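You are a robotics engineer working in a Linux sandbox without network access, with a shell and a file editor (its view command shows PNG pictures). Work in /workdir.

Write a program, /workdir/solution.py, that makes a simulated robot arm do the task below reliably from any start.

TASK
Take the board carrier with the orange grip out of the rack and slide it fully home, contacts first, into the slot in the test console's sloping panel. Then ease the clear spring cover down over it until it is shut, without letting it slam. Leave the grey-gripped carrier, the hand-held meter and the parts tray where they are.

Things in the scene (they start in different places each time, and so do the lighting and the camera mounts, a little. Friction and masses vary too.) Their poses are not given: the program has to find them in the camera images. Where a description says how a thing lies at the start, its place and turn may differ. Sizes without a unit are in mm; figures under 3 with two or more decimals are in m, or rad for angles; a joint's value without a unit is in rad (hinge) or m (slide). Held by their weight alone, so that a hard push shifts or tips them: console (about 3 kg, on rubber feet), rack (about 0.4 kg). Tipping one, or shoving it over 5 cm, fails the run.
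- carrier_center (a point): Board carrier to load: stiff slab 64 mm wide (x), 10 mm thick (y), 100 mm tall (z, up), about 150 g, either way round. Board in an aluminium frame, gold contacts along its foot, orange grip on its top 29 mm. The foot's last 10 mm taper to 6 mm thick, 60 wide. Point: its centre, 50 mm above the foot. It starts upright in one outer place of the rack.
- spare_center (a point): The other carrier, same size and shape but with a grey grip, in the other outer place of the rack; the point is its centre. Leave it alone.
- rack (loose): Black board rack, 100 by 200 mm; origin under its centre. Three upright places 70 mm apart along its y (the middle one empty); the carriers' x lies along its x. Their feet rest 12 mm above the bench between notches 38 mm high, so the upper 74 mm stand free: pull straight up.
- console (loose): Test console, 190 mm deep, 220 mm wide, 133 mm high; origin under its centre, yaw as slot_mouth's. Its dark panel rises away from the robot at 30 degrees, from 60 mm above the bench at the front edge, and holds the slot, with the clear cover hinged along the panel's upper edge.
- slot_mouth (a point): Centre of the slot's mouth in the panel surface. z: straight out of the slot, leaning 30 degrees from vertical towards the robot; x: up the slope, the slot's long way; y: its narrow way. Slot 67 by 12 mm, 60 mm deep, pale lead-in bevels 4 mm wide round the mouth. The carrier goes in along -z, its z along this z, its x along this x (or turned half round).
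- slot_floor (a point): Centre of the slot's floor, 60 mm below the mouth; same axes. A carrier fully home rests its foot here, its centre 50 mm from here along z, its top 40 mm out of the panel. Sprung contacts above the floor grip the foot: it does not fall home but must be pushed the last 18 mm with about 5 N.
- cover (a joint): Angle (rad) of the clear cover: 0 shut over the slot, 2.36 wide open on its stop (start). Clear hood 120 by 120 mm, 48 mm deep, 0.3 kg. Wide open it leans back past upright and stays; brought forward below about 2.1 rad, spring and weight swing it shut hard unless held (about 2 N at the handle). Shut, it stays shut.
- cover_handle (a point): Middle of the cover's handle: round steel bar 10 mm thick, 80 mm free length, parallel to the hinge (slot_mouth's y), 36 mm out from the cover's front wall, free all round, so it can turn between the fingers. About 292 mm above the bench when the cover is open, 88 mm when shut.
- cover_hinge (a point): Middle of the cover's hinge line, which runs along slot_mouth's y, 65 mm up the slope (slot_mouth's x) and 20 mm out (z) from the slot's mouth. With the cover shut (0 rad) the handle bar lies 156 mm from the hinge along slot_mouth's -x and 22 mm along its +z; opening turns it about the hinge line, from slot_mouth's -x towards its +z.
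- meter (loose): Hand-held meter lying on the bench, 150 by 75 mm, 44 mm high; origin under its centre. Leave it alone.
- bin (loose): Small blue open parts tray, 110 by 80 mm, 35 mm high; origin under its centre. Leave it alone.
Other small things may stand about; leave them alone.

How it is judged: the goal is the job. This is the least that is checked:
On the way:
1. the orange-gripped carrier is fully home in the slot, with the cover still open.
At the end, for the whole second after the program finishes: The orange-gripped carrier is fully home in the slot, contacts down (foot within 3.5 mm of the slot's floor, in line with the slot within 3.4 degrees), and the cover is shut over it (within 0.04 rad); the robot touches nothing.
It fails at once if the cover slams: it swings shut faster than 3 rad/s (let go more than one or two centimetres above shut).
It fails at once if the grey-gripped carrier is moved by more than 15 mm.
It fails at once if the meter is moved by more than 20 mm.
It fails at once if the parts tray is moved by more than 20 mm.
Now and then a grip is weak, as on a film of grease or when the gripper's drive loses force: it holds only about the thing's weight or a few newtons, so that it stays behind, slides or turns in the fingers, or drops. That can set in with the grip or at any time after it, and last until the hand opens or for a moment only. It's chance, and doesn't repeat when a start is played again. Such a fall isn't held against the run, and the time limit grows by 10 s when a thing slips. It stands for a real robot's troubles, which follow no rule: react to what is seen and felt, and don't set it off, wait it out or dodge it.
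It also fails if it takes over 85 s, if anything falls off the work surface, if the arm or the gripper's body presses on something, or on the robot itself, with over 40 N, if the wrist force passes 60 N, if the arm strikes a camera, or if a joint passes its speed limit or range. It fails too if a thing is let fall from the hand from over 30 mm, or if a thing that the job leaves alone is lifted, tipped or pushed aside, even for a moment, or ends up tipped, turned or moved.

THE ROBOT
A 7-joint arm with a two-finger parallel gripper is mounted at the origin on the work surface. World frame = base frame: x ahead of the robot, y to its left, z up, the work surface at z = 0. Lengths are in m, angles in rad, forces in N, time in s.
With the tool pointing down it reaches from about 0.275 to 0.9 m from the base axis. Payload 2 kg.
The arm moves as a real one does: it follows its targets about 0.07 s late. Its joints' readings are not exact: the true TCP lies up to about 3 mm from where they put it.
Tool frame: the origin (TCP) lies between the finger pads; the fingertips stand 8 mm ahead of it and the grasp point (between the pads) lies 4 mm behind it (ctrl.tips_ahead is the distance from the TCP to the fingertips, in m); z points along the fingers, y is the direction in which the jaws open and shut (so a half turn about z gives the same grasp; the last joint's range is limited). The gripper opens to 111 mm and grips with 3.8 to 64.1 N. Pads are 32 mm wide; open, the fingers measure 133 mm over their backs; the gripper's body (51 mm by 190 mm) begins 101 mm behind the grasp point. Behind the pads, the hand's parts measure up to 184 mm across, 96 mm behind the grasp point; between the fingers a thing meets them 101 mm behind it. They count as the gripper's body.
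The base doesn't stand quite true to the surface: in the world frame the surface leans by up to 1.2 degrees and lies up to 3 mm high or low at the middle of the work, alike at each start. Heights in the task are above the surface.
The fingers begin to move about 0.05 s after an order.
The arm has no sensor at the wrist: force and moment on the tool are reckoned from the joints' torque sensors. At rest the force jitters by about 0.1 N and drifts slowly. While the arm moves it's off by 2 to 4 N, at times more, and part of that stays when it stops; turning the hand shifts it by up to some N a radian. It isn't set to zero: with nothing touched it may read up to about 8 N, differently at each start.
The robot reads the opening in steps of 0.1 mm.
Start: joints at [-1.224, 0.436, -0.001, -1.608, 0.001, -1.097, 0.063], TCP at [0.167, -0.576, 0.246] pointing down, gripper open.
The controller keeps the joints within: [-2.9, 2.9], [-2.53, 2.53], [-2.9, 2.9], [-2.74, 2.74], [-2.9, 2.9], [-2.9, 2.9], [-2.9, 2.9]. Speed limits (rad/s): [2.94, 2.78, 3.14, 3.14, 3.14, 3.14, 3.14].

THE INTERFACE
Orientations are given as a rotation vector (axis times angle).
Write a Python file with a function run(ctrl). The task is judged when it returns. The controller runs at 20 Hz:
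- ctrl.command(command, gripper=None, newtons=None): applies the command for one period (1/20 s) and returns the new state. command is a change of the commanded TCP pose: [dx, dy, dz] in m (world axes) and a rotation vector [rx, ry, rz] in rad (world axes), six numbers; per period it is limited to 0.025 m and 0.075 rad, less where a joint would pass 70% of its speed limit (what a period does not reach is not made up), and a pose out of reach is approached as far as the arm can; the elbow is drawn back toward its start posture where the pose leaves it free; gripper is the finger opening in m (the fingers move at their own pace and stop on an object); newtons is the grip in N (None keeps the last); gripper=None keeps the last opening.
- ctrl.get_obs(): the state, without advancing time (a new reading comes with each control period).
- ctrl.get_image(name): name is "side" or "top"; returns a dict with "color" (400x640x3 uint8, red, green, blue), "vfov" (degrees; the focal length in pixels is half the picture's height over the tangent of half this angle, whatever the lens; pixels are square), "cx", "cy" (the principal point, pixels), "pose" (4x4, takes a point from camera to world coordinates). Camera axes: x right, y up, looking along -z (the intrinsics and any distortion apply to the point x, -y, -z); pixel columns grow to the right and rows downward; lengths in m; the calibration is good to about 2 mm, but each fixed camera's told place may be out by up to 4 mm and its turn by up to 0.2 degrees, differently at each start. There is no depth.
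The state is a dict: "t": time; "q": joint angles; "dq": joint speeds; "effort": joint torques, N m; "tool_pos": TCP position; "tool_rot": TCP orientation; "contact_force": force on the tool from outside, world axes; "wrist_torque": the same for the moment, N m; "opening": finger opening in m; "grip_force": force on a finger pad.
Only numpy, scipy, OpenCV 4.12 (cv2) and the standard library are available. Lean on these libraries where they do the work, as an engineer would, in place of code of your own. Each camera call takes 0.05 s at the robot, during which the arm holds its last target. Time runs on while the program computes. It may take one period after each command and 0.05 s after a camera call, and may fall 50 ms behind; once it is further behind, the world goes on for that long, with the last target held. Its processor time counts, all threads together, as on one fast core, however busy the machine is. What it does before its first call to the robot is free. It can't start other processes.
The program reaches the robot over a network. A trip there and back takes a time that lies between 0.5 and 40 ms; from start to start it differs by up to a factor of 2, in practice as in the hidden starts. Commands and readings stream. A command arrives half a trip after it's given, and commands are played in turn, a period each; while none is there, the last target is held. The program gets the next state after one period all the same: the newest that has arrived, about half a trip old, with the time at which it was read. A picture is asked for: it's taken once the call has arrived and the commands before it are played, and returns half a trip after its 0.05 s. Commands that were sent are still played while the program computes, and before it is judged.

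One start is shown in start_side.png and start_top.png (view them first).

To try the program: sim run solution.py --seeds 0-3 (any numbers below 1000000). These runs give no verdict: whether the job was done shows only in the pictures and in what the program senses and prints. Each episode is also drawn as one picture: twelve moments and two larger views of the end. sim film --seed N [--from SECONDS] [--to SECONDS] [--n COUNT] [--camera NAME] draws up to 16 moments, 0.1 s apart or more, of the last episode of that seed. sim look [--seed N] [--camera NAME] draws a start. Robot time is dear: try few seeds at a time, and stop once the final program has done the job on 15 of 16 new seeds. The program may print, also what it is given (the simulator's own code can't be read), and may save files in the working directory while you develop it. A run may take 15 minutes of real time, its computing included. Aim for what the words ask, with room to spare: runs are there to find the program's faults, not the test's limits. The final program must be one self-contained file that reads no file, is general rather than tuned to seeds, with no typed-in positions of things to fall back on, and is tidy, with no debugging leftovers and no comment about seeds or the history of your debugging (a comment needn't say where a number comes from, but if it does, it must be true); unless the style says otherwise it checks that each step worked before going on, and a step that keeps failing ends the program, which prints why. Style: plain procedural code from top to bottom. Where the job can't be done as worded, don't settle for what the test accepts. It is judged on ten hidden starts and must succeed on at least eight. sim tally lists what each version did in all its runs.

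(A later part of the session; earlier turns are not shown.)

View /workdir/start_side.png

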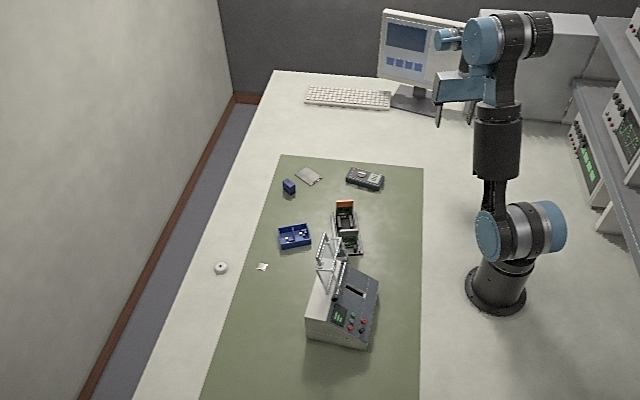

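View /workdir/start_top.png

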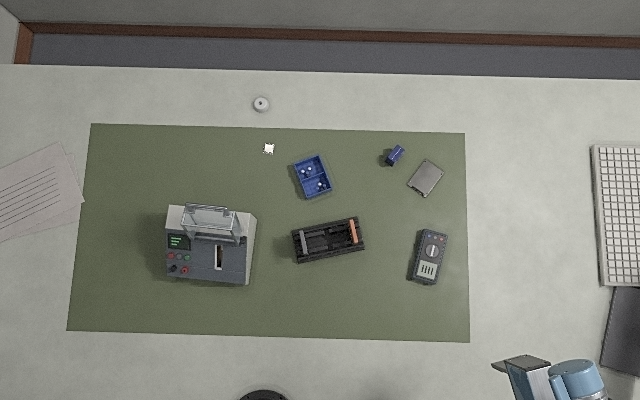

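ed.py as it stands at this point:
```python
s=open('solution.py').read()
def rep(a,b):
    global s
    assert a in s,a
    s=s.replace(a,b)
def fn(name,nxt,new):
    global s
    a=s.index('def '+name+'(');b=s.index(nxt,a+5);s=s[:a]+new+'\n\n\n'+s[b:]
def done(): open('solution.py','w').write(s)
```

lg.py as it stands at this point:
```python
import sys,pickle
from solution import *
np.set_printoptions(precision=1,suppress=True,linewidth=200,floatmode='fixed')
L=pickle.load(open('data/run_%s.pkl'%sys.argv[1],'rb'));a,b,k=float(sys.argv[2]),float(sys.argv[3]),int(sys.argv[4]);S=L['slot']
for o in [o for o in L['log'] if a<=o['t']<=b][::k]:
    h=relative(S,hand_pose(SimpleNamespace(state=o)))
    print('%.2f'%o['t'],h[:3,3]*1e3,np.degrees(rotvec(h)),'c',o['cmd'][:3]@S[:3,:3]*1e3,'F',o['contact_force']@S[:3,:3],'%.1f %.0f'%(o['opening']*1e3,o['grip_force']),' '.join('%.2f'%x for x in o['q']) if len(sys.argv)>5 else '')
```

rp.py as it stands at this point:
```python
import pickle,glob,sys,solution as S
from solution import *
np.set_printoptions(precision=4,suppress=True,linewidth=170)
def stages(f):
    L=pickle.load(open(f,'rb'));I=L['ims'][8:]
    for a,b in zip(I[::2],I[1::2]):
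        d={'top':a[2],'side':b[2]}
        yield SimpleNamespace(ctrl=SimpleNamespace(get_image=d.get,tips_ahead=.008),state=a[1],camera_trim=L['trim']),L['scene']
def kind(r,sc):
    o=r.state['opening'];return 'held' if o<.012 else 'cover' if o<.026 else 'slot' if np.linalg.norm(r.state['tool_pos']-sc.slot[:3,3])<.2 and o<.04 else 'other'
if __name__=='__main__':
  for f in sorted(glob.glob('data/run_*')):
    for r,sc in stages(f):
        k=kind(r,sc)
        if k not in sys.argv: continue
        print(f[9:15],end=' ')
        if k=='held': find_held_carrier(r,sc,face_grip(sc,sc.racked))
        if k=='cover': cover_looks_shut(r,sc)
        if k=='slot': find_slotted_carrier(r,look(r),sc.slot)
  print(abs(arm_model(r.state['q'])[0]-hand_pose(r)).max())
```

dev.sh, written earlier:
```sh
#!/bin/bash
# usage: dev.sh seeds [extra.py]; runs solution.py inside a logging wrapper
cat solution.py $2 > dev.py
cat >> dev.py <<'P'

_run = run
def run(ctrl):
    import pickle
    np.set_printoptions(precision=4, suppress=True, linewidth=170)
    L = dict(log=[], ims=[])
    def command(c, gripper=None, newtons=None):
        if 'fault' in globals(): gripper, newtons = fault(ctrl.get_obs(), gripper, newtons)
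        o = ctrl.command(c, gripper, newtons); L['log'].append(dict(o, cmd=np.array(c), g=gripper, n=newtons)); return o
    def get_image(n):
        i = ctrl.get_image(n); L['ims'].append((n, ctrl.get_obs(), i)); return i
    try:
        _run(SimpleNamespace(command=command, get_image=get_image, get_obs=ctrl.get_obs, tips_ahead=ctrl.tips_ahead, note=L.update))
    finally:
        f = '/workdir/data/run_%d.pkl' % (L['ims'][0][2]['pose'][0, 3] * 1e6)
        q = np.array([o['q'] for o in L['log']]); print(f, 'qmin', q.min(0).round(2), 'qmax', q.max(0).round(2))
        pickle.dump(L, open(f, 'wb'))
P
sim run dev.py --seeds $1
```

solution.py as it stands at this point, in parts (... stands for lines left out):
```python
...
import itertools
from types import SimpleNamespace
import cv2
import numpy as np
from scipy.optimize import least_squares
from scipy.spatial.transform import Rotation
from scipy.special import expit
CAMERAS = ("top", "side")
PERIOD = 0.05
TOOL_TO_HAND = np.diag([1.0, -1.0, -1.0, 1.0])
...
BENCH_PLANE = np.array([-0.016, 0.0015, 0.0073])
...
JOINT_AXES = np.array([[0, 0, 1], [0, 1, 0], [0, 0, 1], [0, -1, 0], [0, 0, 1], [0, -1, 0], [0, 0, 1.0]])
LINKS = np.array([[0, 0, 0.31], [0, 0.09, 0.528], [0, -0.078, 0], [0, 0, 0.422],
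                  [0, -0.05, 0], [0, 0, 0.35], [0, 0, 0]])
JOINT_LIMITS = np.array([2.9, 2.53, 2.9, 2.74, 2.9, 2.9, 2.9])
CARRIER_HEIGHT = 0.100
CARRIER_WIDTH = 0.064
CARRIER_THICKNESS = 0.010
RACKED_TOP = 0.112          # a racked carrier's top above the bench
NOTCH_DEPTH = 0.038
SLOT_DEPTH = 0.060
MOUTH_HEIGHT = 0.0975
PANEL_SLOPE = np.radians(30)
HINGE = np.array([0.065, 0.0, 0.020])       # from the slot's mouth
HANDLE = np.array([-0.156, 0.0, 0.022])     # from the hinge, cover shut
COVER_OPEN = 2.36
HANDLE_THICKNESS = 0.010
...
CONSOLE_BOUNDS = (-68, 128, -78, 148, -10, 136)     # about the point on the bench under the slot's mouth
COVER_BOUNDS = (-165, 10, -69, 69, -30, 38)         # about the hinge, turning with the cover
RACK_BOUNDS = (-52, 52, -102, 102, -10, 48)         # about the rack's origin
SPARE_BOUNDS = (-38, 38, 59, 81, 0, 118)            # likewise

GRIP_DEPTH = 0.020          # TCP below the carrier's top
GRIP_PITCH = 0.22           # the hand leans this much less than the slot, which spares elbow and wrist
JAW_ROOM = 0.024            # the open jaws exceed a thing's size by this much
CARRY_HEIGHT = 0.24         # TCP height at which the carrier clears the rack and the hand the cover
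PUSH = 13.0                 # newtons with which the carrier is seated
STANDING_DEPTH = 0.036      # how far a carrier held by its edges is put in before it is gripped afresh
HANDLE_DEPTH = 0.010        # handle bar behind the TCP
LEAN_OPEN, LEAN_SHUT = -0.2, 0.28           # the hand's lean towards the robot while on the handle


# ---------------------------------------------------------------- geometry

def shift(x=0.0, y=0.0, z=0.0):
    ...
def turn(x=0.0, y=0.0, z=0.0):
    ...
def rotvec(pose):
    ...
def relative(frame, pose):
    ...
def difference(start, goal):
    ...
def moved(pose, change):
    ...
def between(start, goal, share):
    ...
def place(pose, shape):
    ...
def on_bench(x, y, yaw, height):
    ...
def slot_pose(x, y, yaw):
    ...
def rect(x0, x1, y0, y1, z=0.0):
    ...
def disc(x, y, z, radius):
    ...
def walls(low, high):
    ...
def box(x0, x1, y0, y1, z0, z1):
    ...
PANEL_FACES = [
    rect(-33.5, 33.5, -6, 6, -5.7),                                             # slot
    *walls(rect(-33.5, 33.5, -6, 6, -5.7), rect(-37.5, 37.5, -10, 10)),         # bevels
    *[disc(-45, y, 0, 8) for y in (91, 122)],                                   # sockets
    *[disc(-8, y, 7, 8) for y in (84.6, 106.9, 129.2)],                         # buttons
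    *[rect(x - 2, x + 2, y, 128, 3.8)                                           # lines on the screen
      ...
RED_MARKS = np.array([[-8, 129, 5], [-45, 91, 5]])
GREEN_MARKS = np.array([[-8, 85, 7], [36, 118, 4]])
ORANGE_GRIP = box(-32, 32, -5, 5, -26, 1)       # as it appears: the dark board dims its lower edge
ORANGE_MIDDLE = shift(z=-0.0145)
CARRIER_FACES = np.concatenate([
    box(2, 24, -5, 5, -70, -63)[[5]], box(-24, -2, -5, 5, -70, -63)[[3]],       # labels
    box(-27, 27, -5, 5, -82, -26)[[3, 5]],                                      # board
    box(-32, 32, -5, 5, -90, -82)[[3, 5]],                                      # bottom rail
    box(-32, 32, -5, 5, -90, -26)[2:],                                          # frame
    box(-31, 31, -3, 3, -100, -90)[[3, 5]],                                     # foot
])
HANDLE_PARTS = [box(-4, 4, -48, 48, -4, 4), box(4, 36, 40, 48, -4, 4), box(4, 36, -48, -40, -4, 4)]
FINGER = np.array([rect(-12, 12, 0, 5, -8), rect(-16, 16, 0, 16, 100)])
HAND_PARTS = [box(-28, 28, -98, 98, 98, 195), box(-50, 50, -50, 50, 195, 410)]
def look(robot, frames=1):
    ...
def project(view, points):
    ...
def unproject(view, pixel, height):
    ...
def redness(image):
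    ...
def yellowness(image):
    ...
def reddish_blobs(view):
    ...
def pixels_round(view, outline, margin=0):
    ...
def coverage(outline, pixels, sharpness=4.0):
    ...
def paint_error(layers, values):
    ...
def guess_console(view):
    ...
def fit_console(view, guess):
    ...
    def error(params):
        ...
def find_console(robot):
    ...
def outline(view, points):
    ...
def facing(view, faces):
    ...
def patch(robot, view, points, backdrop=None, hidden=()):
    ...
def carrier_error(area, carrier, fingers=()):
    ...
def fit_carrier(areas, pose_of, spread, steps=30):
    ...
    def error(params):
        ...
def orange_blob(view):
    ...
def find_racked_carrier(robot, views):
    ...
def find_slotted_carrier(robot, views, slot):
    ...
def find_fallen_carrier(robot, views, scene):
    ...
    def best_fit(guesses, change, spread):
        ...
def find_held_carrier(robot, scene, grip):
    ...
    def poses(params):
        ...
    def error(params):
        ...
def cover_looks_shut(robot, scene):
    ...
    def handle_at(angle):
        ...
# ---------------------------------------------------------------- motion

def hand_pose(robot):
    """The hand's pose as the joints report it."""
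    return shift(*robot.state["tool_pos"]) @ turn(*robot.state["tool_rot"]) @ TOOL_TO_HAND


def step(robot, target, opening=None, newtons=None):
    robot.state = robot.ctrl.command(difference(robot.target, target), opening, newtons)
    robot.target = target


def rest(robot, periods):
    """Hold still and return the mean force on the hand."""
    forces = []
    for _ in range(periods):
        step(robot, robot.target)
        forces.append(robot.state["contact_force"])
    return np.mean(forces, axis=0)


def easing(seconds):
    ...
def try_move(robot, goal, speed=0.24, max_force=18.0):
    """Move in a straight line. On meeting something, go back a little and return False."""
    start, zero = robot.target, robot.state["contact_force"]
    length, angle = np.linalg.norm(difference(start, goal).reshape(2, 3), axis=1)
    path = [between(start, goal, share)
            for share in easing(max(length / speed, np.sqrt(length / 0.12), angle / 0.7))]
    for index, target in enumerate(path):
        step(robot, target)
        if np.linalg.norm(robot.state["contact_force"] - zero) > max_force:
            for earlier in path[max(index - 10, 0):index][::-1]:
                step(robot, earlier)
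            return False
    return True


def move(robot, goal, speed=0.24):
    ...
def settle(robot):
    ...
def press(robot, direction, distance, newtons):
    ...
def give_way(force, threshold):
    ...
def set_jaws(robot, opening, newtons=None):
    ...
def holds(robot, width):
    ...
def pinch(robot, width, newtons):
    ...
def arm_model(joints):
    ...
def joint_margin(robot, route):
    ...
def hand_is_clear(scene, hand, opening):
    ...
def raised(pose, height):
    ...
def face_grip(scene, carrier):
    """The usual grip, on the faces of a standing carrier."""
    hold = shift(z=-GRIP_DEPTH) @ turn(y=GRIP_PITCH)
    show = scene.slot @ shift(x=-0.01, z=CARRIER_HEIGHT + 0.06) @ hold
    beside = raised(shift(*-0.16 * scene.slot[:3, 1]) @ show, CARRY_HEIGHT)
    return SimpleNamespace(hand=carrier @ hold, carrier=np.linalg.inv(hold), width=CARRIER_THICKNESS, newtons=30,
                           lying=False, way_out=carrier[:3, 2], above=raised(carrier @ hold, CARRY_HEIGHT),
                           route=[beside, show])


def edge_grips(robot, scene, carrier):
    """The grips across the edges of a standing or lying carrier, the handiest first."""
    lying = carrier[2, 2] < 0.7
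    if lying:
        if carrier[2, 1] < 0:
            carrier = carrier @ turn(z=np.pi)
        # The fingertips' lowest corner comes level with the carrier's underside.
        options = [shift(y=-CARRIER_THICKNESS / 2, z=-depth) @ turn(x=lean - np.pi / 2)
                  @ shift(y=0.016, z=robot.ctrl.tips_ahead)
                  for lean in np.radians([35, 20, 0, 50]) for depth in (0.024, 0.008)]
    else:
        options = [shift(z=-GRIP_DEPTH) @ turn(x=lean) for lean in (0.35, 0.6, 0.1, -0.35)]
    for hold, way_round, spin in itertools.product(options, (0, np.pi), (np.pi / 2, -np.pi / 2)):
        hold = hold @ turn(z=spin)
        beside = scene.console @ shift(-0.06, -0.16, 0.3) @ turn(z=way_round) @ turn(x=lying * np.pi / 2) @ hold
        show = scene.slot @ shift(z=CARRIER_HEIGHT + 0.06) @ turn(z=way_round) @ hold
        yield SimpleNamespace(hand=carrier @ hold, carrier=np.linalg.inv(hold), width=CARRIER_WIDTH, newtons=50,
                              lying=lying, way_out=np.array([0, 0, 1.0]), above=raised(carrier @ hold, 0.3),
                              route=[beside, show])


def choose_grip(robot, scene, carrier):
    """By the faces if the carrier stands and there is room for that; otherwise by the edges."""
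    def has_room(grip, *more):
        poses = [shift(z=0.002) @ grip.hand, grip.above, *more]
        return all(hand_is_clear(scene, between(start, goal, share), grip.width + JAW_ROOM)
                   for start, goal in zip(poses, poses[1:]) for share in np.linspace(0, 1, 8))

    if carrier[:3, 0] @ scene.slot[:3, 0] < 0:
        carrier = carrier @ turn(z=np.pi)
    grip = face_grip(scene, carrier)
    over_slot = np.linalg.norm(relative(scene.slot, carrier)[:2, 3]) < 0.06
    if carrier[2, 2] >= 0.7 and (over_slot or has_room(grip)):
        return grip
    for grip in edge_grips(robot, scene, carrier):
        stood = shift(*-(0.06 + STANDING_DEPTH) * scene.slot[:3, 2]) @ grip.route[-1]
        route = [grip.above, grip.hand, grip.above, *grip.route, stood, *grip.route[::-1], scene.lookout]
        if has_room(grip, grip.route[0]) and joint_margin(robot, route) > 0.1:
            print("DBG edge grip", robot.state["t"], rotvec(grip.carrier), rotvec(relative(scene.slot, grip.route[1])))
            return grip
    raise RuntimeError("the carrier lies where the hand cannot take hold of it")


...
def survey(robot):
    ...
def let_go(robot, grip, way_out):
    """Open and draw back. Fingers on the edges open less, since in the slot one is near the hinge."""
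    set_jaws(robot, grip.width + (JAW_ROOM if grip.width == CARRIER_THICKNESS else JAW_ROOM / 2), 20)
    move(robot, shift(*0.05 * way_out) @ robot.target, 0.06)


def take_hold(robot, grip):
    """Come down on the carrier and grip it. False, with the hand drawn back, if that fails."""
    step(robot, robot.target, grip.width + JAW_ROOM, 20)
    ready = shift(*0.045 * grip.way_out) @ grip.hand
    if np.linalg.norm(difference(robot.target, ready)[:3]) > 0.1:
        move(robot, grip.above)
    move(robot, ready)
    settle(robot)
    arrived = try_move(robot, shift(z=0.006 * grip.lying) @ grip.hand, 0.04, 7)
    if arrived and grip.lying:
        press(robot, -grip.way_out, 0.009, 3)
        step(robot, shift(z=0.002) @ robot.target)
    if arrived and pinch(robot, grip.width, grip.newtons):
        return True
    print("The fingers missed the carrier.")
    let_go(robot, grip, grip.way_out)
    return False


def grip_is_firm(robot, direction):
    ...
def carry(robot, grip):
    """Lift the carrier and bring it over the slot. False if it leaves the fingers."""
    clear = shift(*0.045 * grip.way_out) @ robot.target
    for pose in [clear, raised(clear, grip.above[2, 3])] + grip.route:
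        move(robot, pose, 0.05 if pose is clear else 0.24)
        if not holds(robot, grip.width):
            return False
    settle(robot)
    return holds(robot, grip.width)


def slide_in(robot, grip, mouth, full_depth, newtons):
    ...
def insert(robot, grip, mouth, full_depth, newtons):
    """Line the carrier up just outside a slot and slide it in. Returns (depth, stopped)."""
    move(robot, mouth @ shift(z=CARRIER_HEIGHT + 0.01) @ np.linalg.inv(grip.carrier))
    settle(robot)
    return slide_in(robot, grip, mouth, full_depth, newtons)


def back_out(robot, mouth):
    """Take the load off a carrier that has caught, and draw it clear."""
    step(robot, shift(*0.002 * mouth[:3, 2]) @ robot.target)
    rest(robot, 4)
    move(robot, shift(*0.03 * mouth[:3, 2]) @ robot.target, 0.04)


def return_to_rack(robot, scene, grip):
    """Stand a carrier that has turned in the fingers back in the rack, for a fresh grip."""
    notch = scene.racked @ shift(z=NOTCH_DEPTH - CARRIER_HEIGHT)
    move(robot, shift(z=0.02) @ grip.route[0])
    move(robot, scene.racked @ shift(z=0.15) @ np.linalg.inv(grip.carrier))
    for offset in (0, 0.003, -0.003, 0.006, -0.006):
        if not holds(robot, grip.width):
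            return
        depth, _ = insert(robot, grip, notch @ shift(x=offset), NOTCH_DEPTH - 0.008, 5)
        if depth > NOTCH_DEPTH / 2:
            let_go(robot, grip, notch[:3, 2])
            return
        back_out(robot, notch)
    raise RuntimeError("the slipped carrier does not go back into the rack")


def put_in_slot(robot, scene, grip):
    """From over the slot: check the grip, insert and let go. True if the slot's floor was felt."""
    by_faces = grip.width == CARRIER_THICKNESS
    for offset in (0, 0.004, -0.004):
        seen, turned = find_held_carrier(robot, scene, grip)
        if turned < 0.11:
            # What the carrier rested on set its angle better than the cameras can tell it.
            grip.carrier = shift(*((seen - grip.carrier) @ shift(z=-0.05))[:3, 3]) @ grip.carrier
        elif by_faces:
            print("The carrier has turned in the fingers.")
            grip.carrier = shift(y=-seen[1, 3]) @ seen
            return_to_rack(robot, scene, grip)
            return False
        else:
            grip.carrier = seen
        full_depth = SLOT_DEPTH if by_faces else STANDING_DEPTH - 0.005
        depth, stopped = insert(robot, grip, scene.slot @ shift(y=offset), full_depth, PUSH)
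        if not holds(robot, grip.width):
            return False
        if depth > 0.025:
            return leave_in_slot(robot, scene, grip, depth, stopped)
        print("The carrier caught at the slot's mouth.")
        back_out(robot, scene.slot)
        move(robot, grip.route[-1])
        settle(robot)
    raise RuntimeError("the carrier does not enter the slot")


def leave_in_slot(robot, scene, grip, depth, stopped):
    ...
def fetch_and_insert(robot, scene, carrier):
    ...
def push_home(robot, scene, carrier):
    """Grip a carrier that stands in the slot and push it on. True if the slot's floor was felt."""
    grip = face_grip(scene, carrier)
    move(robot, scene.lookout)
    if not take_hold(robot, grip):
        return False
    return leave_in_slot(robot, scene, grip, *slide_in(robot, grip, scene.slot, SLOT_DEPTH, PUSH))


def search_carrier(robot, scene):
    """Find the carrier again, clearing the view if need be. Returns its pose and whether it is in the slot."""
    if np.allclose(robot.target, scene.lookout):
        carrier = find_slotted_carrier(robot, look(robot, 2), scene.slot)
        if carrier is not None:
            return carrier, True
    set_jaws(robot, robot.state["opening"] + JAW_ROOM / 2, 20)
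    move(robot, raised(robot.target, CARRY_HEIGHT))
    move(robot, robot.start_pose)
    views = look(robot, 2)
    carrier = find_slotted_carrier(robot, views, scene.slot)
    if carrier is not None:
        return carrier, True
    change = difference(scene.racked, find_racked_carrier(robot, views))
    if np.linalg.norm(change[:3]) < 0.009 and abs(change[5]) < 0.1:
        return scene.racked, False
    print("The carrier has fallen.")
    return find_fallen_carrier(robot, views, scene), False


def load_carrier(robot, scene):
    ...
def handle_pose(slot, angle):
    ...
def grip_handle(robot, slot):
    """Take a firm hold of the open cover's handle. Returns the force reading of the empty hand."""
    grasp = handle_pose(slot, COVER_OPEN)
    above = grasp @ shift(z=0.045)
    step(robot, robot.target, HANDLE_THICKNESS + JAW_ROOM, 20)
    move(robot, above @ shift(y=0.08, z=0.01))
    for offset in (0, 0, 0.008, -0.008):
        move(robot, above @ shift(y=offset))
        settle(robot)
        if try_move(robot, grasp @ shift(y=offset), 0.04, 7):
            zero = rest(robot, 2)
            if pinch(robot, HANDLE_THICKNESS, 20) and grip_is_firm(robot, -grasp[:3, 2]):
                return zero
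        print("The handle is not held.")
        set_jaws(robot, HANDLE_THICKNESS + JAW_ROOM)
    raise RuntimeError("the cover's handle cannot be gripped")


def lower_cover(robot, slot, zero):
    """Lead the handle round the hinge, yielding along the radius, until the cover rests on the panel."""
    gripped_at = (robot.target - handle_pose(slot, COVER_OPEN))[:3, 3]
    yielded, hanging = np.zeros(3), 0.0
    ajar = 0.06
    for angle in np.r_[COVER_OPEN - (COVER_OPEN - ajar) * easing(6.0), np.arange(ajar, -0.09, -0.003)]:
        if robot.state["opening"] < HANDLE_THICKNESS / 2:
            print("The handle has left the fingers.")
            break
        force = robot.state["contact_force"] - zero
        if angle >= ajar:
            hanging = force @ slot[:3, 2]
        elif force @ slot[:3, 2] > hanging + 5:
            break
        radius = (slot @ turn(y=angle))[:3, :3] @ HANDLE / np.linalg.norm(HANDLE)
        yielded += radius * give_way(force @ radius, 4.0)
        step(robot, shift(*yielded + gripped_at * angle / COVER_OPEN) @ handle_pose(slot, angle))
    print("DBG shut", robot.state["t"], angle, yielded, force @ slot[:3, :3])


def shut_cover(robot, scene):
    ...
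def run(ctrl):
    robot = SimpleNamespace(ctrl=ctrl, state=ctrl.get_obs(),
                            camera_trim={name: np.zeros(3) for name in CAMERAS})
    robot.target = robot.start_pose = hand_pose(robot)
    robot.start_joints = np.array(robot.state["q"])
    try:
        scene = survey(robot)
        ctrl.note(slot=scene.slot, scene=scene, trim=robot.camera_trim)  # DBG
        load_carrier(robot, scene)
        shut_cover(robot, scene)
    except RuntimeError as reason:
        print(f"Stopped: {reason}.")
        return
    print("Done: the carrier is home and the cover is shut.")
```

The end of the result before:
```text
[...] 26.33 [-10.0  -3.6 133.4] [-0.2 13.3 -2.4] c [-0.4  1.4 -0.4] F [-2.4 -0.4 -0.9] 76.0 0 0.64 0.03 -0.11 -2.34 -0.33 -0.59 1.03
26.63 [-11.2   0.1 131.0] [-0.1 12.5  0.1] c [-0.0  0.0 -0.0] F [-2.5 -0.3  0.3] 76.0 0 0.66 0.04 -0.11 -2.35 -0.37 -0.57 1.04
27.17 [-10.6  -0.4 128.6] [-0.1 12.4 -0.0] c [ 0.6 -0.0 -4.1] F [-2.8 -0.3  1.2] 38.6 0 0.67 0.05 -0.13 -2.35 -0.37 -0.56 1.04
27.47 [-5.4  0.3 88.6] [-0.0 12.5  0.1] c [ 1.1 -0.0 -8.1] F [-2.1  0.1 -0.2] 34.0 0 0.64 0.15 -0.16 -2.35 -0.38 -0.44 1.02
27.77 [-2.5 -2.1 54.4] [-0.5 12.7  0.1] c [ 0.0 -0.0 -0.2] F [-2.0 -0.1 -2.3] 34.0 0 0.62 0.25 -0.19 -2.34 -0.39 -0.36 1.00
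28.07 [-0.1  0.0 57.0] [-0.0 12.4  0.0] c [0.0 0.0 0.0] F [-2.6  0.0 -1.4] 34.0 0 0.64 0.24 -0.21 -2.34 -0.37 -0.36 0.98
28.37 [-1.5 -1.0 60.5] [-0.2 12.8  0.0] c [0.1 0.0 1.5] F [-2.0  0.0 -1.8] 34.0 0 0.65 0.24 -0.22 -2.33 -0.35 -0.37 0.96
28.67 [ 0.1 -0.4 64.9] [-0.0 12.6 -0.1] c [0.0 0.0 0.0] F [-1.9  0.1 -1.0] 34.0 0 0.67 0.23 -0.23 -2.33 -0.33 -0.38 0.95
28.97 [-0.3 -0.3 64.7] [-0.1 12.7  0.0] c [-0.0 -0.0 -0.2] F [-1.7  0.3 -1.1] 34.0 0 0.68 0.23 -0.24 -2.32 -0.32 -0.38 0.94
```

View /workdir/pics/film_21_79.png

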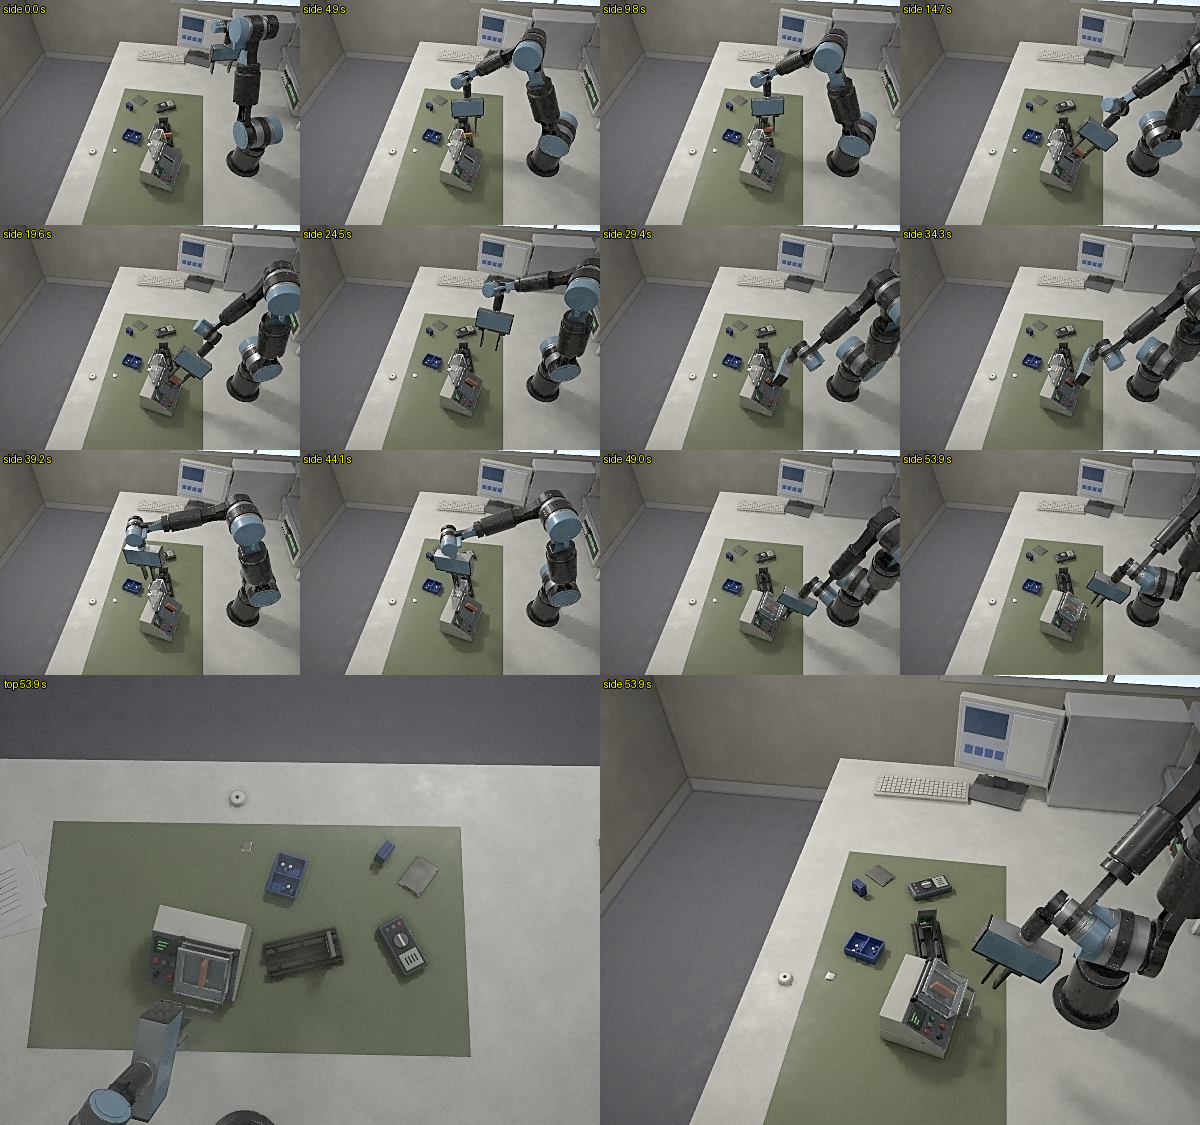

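```bash
cd /workdir; python3 - <<'E'
from ed import *
rep('HANDLE_DEPTH = 0.010','HANDLE_DEPTH = 0.008');rep('np.arange(ajar, -0.09','np.arange(ajar, -0.12');rep('turned < 0.11','turned < 0.13')
rep('''STANDING_DEPTH = 0.036      # how far a carrier held by its edges is put in before it is gripped afresh
''','''FULL_GRIP = 64.0            # newtons
''')
fn('step','def rest','''def step(robot, target, opening=None, newtons=None):
    """Command a pose for one period. If the grip under watch slackens, squeeze as hard as possible."""
    if opening is not None:
        robot.watched_grip = 0.0
    elif robot.state["grip_force"] < 0.85 * robot.watched_grip:
        print("The grip has slackened.")
        robot.watched_grip, newtons = 0.0, FULL_GRIP
    robot.state = robot.ctrl.command(difference(robot.target, target), opening, newtons)
    robot.target = target''')
rep('state=ctrl.get_obs(),','state=ctrl.get_obs(), watched_grip=0.0,')
rep('''    for index, target in enumerate(path):
        step(robot, target)
''','''    for index, target in enumerate(path):
        # Slow down where the joints would race, as they do when the wrist is nearly straight.
        last = robot.target
        turns = np.linalg.pinv(arm_model(robot.state["q"])[1]) @ difference(last, target)
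        parts = min(int(np.abs(turns).max() / 0.06) + 1, 6)
        for part in range(1, parts):
            step(robot, between(last, target, part / parts))
        step(robot, target)
''')
rep('''    clear = shift(*0.045''','''    robot.watched_grip = grip.newtons
    clear = shift(*0.045''')
rep('''    gripped_at = ''','''    robot.watched_grip = LIGHT_GRIP
    gripped_at = ''')
rep('pinch(robot, HANDLE_THICKNESS, 20)','pinch(robot, HANDLE_THICKNESS, LIGHT_GRIP)')
rep('FULL_GRIP = 64.0            # newtons','LIGHT_GRIP, FULL_GRIP = 20.0, 64.0          # newtons')
rep('JAW_ROOM, 20)','JAW_ROOM, LIGHT_GRIP)');rep('JAW_ROOM / 2), 20)','JAW_ROOM / 2), LIGHT_GRIP)');rep('JAW_ROOM / 2, 20)','JAW_ROOM / 2, LIGHT_GRIP)')
fn('slide_in','def back_out','''def slide_in(robot, grip, mouth, limit, newtons):
    """Push the carrier down a slot, yielding sideways, until it stops or is `limit` deep.

    Returns the depth reached and whether the carrier stopped against something.
    """
    zero, depths = rest(robot, 3), []
    for _ in range(300):
        force = (robot.state["contact_force"] - zero) @ mouth[:3, :3]
        depth = CARRIER_HEIGHT - relative(mouth, hand_pose(robot) @ grip.carrier)[2, 3]
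        depths.append(depth)
        near_floor = depth > SLOT_DEPTH - 0.007
        stalled = len(depths) > 16 and depth - depths[-8 if near_floor else -16] < 0.0003
        stopped = stalled and force[2] > 0.7 * newtons or np.linalg.norm(force) > 35
        if stopped or depth > limit or not holds(robot, grip.width):
            break
        if near_floor and robot.watched_grip > LIGHT_GRIP:
            # A lighter grip lets the carrier square itself on the floor.
            robot.watched_grip = LIGHT_GRIP
            step(robot, robot.target, newtons=LIGHT_GRIP)
        pace = 0.00025 if near_floor else 0.0004 if -0.006 < depth < 0.016 else 0.001
        advance = np.clip((newtons - force[2]) * pace / newtons, -0.0002, pace)
        if force[2] > 0.6 * newtons:
            advance = np.clip((newtons - force[2]) * 2e-5, -0.0002, advance)
        step(robot, shift(*mouth[:3, :3] @ np.r_[give_way(force[:2], 1.5), -advance]) @ robot.target)
    print("DBG slid", robot.state["t"], depth, stopped, force, relative(mouth, hand_pose(robot) @ grip.carrier)[:2, 3])
    return depth, stopped


def insert(robot, grip, mouth, limit, newtons):
    """Line the carrier up just outside a slot and slide it in."""
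    move(robot, mouth @ shift(z=CARRIER_HEIGHT + 0.01) @ np.linalg.inv(grip.carrier), 0.07)
    settle(robot)
    return slide_in(robot, grip, mouth, limit, newtons)''')
rep('NOTCH_DEPTH - 0.008, 5','NOTCH_DEPTH - 0.006, 5')
rep('''        full_depth = SLOT_DEPTH if by_faces else STANDING_DEPTH - 0.005
''','');rep('shift(y=offset), full_depth, PUSH','shift(y=offset), grip.depth, PUSH');rep('scene.slot, SLOT_DEPTH, PUSH','scene.slot, grip.depth, PUSH')
rep('''CARRY_HEIGHT),
                           route=[beside, show])''','''CARRY_HEIGHT),
                           route=[beside, show], depth=SLOT_DEPTH + 0.005)''')
rep('''0.3),
                              route=[beside, show])''','''0.3),
                              route=[beside, show], depth=min(CARRIER_HEIGHT + lowest_tip - 0.008, 0.05))''')
rep('''        yield Simple''','''        lowest_tip = place(hold, rect(-16, 16, -40, 40, -8))[:, 2].min()
        yield Simple''')
rep('0.06 + STANDING_DEPTH','0.06 + grip.depth')
done()
E
cat > f_turn.py <<'E'

_fg=face_grip;_carry=carry;_n=[0,0]
def face_grip(scene,carrier):
    g=_fg(scene,carrier);_n[0]+=1
    if _n[0]==1: g.true=g.carrier; g.hand=g.hand@turn(y=-.33); g.carrier=turn(y=.33)@g.carrier
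    return g
def carry(robot,grip):
    if hasattr(grip,'true'): grip.carrier=grip.true
    return _carry(robot,grip)
E
cat > f_drop.py <<'E'

_carry=carry;_n=[0]
def carry(robot,grip):
    _n[0]+=1
    if _n[0]==1: _n.append((robot.target[1,3]+grip.route[0][1,3])/2)
    return _carry(robot,grip)
def fault(o,g,n):
    if len(_n)==2 and o['tool_pos'][1]>_n[1] and o['tool_pos'][2]>.2: _n.append(o['t']);return .0115,n
    if len(_n)==3 and o['t']>_n[2]+.4: _n.append(0);return 0.,n
    return g,n
E
./dev.sh 8 f_turn.py; ./dev.sh 5 f_drop.py; ./dev.sh 18 f_drop.py
```

```text
seed 8: ran (67.94 s, 1.55 s of it while the program computed)
  peaks (forces smoothed over 0.04 s; joint_speed as a share of its limit): {'wrist_N': 15.19, 'joint_speed': 0.36}
  printed:
    DBG console [0.4567 0.1381 0.126 ] [-0.0045 -0.0053 -0.0023] 0.8406036674311488 0.7731923171617762
    DBG pinched 7.4583 0.009882 [ 0.2035 -0.6988 -1.7162]
    DBG pressed 3
    DBG held 12.9083 [ -1.2858  -4.4098  -0.7781   1.8324   1.6206 325.9169]
    The carrier has turned in the fingers.
    DBG slid 22.2583 0.03252313879467221 False [-0.864  -1.5038  1.0921] [ 0.     -0.0001]
    DBG slotted [ 0.     -0.0001  0.012 ] 0.24379220177036764
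    The carrier is not home yet.
    DBG pinched 33.275 0.009882 [-0.2964  0.3802 -0.0099]
    DBG pressed 3
    DBG held 38.725 [-1.509  -4.6743 -0.5866  0.5949  0.9853  8.1213]
    DBG slid 47.625 0.06030478863879637 True [ 1.6587  1.6663 10.5771] [-0.0005 -0.0001]
    DBG slotted [0.0004 0.0001 0.0408] 0.9066420460488582
    DBG pinched 57.3 0.009637999999999999 [ 0.8624 -0.2025  0.0319]
    DBG pressed 5
    DBG shut 64.75 0.011999999999999955 [0.0027 0.0003 0.0008] [ 7.2038 -5.2568  5.8107]
    DBG cover 0.01 0.7979591845386913
    Done: the carrier is home and the cover is shut.
    /workdir/data/run_436026.pkl qmin [-1.22 -0.12 -0.48 -2.51 -0.3  -1.54 -1.39] qmax [ 1.08  0.68  0.28 -1.32  0.15 -0.09  0.59]
seed 8 drawn, picture: /workdir/pics/film_27_8.png
1 run
seed 5: ran (18.27 s, 2.58 s of it while the program computed)
  peaks (forces smoothed over 0.04 s; joint_speed as a share of its limit): {'wrist_N': 7.0, 'joint_speed': 0.37}
  printed:
    DBG console [ 0.5268  0.2316 -0.0976] [0.0009 0.     0.0091] 0.8346302875180148 0.8601159590776046
    DBG pinched 7.4417 0.009882 [-0.0672  0.5053 -0.3831]
    DBG pressed 3
    The grip has slackened.
    DBG slotted [0.0001 0.0001 0.0796] 0.037755231022022606
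    The carrier has fallen.
    DBG fallen 1885.387560412909 1863.6509755949144 [-0.      0.0004 -0.0055 -0.0327  0.0649  0.003 ] [[-0.1742  0.9847  0.0043]
     [ 0.4811  0.1486  0.0048]]
    The carrier is not home yet.
    Stopped: the carrier lies where the hand cannot take hold of it.
    /workdir/data/run_413940.pkl qmin [-1.22 -0.03 -0.51 -2.27 -0.22 -1.31 -0.21] qmax [ 0.34  0.63  0.28 -1.53  0.25 -0.63  0.62]
seed 5 drawn, picture: /workdir/pics/film_28_5.png
1 run
seed 18: ran (78.16 s, 2.78 s of it while the program computed)
  peaks (forces smoothed over 0.04 s; joint_speed as a share of its limit): {'wrist_N': 13.64, 'joint_speed': 0.44}
  printed:
    DBG console [ 0.5212  0.2418 -0.1835] [-0.0008  0.0047 -0.0037] 0.8347325157549561 0.7486544415758687
    DBG pinched 7.3917 0.009882 [-0.0806 -0.4789 -0.537 ]
    DBG pressed 4
    The grip has slackened.
    DBG slotted [ 0.     -0.      0.0899] 0.015207760051394903
    The carrier has fallen.
    DBG fallen 2203.794486779121 2164.855966197049 [-0.0002  0.0002  0.0041  0.1148  0.0018  0.0046] [[-0.1668  0.986   0.0041]
     [ 0.5028  0.1068  0.0044]]
    The carrier is not home yet.
    DBG edge grip 15.5917 [ 1.2092 -1.2092 -1.2092] [-1.2092  1.2092  1.2092]
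    DBG pressed 29
    DBG pinched 27.2917 0.063562 [-1.5108  0.5004  4.463 ]
    DBG held 36.6917 [ 0.0408 -1.4012 -0.0333  0.6626 -0.544   6.0313]
    DBG slid 43.0583 0.0337495529575918 True [-2.873   0.5371 11.3532] [-0.0002  0.0005]
    DBG slotted [-0.0005  0.0009  0.0516] 0.9195570248255698
    The carrier is not home yet.
    DBG pinched 54.7917 0.009882 [ 0.3414 -0.8831 -0.2427]
    DBG slid 56.9417 0.06037529312750153 True [ 2.6431 -2.9353 12.1302] [-0.0004  0.0005]
    DBG slotted [-0.0006  0.0002  0.0404] 0.9273200878329511
    DBG pinched 66.725 0.009516 [-0.2463 -0.1732 -0.6179]
    DBG pressed 6
    DBG shut 74.975 -0.033000000000000085 [ 0.0008 -0.0001  0.0009] [-1.3029  1.9259  4.7276]
    DBG cover -0.01 0.6425833129838421
    Done: the carrier is home and the cover is shut.
    /workdir/data/run_424288.pkl qmin [-1.22 -0.06 -0.57 -2.29 -0.6  -2.16 -1.05] qmax [ 1.15  1.42  0.35 -1.    0.27 -0.32  1.62]
seed 18 drawn, picture: /workdir/pics/film_29_18.png
1 run
```

View /workdir/pics/film_28_5.png

View /workdir/pics/film_29_18.png

```bash
cd /workdir; python3 lg.py 424288 41 44 4 q; python3 - <<'E'
from rp import *
for f in('413940','424288'):
    L=pickle.load(open(f'data/run_{f}.pkl','rb'));sc=L['scene'];I=L['ims'][8:12]
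    r=SimpleNamespace(ctrl=SimpleNamespace(get_image={'top':I[0][2],'side':I[2][2]}.get,tips_ahead=.008),state=I[0][1],camera_trim=L['trim']);r.target=hand_pose(r);r.start_joints=L['log'][0]['q']
    c=find_fallen_carrier(r,look(r),sc);print(relative(sc.console,c))
E
```

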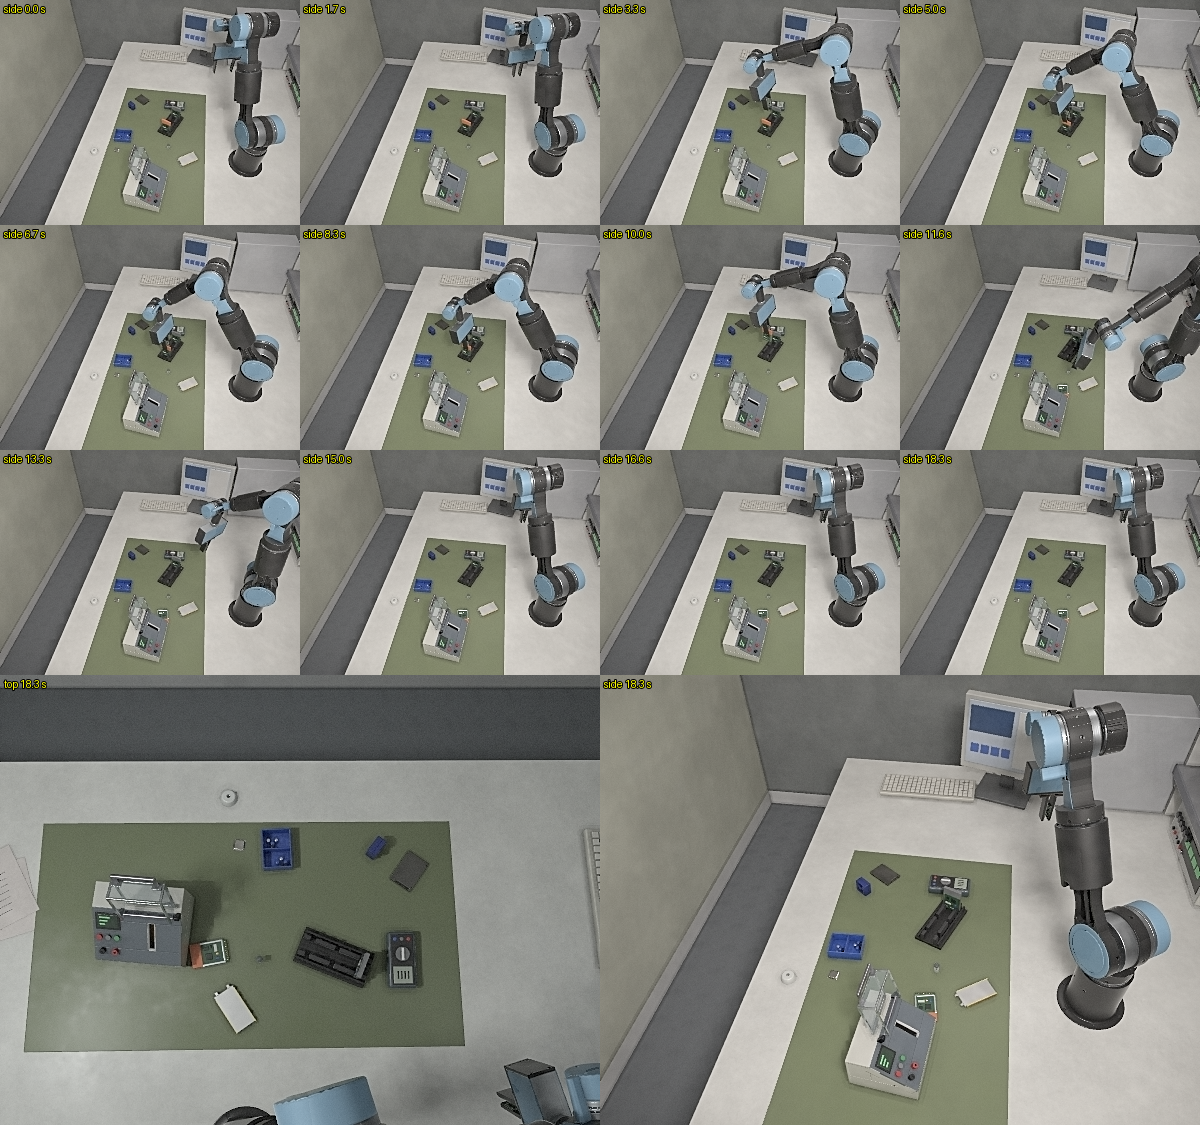

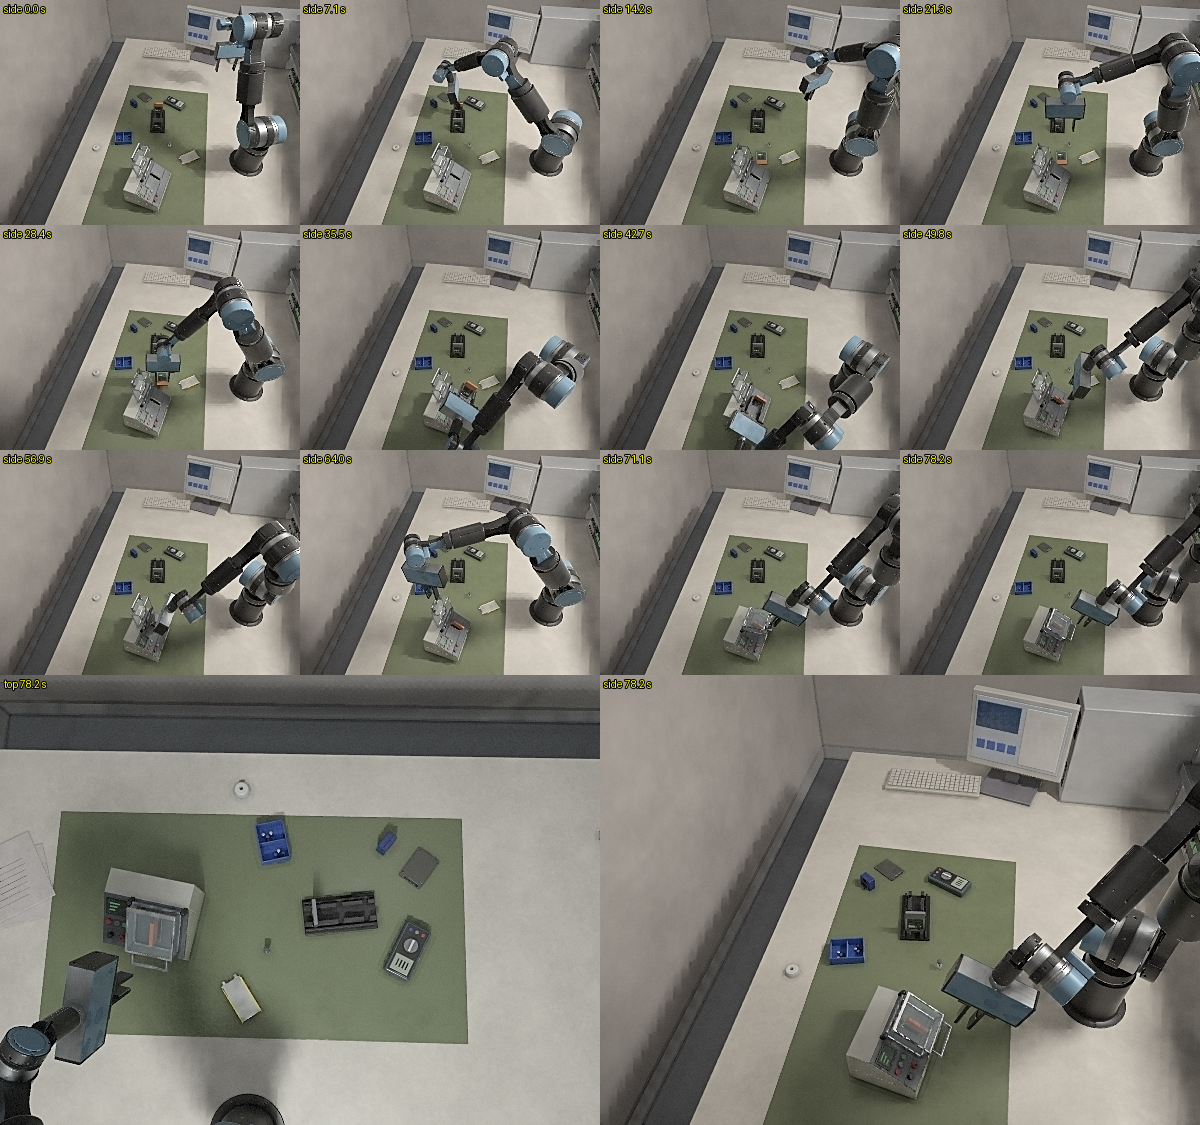

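```text
41.01 [-1.9  3.9 47.4] [-69.2  69.3  69.3] c [-0.0  0.0 -0.4] F [ 4.0 -7.1  2.1] 63.6 50 0.93 1.38 -0.20 -1.04 -0.57 -2.11 -0.03
41.21 [-1.8  3.8 45.7] [-69.2  69.3  69.3] c [-0.0  0.0 -0.4] F [ 3.9 -7.4  1.7] 63.6 50 0.93 1.38 -0.20 -1.04 -0.57 -2.11 -0.03
41.41 [-1.8  3.8 44.1] [-69.2  69.3  69.3] c [ 0.0  0.0 -1.0] F [ 4.0 -7.1  1.9] 63.6 50 0.93 1.39 -0.20 -1.04 -0.57 -2.11 -0.03
41.61 [-2.1  3.9 40.4] [-69.2  69.3  69.3] c [ 0.0  0.0 -1.0] F [ 4.0 -7.5  2.1] 63.6 50 0.93 1.39 -0.20 -1.03 -0.57 -2.11 -0.04
41.81 [-2.1  3.7 36.2] [-69.2  69.4  69.3] c [-0.0 -0.0 -1.0] F [ 4.0 -7.6  2.6] 63.6 50 0.93 1.40 -0.20 -1.02 -0.57 -2.11 -0.04
42.01 [-1.9  3.8 32.4] [-69.2  69.3  69.3] c [ 0.0  0.0 -1.0] F [ 4.2 -7.3  2.1] 63.6 50 0.92 1.41 -0.20 -1.01 -0.57 -2.11 -0.04
42.21 [-1.9  3.8 28.4] [-69.2  69.3  69.3] c [ 0.0  0.0 -1.0] F [ 4.0 -7.1  2.6] 63.6 50 0.92 1.42 -0.20 -1.00 -0.57 -2.11 -0.04
42.41 [-1.8  4.0 26.8] [-69.4  69.7  69.3] c [ 0.0 -0.0 -0.1] F [ 3.5 -8.3 16.0] 63.6 50 0.92 1.42 -0.20 -1.00 -0.58 -2.11 -0.04
42.61 [-1.8  4.0 26.9] [-69.4  69.8  69.3] c [-0.0 -0.0  0.1] F [ 0.1 -5.8 16.0] 63.6 50 0.92 1.42 -0.20 -1.00 -0.58 -2.12 -0.05
42.81 [-1.8  4.0 26.9] [-69.4  69.7  69.3] c [-0.0 -0.0 -0.0] F [ 0.0 -6.5 14.2] 63.6 50 0.92 1.42 -0.20 -1.00 -0.57 -2.11 -0.05
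43.01 [-1.7  3.9 26.9] [-69.4  69.7  69.2] c [-0.0  0.0 -0.0] F [ 0.3 -6.6 13.9] 63.6 50 0.92 1.42 -0.21 -1.00 -0.57 -2.11 -0.05
43.21 [-1.6  3.9 27.0] [-69.4  69.6  69.2] c [0.0 0.0 0.0] F [ 2.3 -7.0 12.4] 68.6 0 0.92 1.42 -0.21 -1.00 -0.57 -2.11 -0.05
43.41 [-1.3  3.9 27.0] [-69.4  69.6  69.2] c [0.0 0.0 0.0] F [ 2.1 -6.7 12.1] 75.9 0 0.92 1.42 -0.21 -1.00 -0.57 -2.11 -0.05
43.61 [-1.3  3.8 27.0] [-69.4  69.5  69.2] c [0.0 0.0 1.4] F [ 3.8 -5.6 10.8] 76.0 0 0.92 1.42 -0.21 -1.00 -0.57 -2.11 -0.05
43.81 [-2.4  2.3 32.7] [-69.4  69.5  69.3] c [-0.0 -0.0  4.9] F [ 4.4 -7.4  1.5] 76.0 0 0.93 1.41 -0.21 -1.02 -0.57 -2.11 -0.04
DBG fallen 1924.6749478463034 1901.104289328002 [-0.0001  0.0003 -0.0052 -0.0302  0.0726  0.0029] [[-0.1741  0.9847  0.0043]
 [ 0.4811  0.1486  0.0048]]
[[-0.9641  0.     -0.2657 -0.0365]
 [-0.2657 -0.      0.9641 -0.0869]
 [-0.      1.      0.      0.005 ]
 [ 0.      0.      0.      1.    ]]
DBG fallen 2249.714403275705 2211.366226027574 [-0.0002  0.0002  0.004   0.1137 -0.0009  0.0041] [[-0.1666  0.986   0.0041]
 [ 0.5028  0.1068  0.0044]]
[[-0.9385  0.     -0.3452  0.0089]
 [-0.3452 -0.      0.9385 -0.1377]
 [-0.      1.      0.      0.005 ]
 [ 0.      0.      0.      1.    ]]
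```

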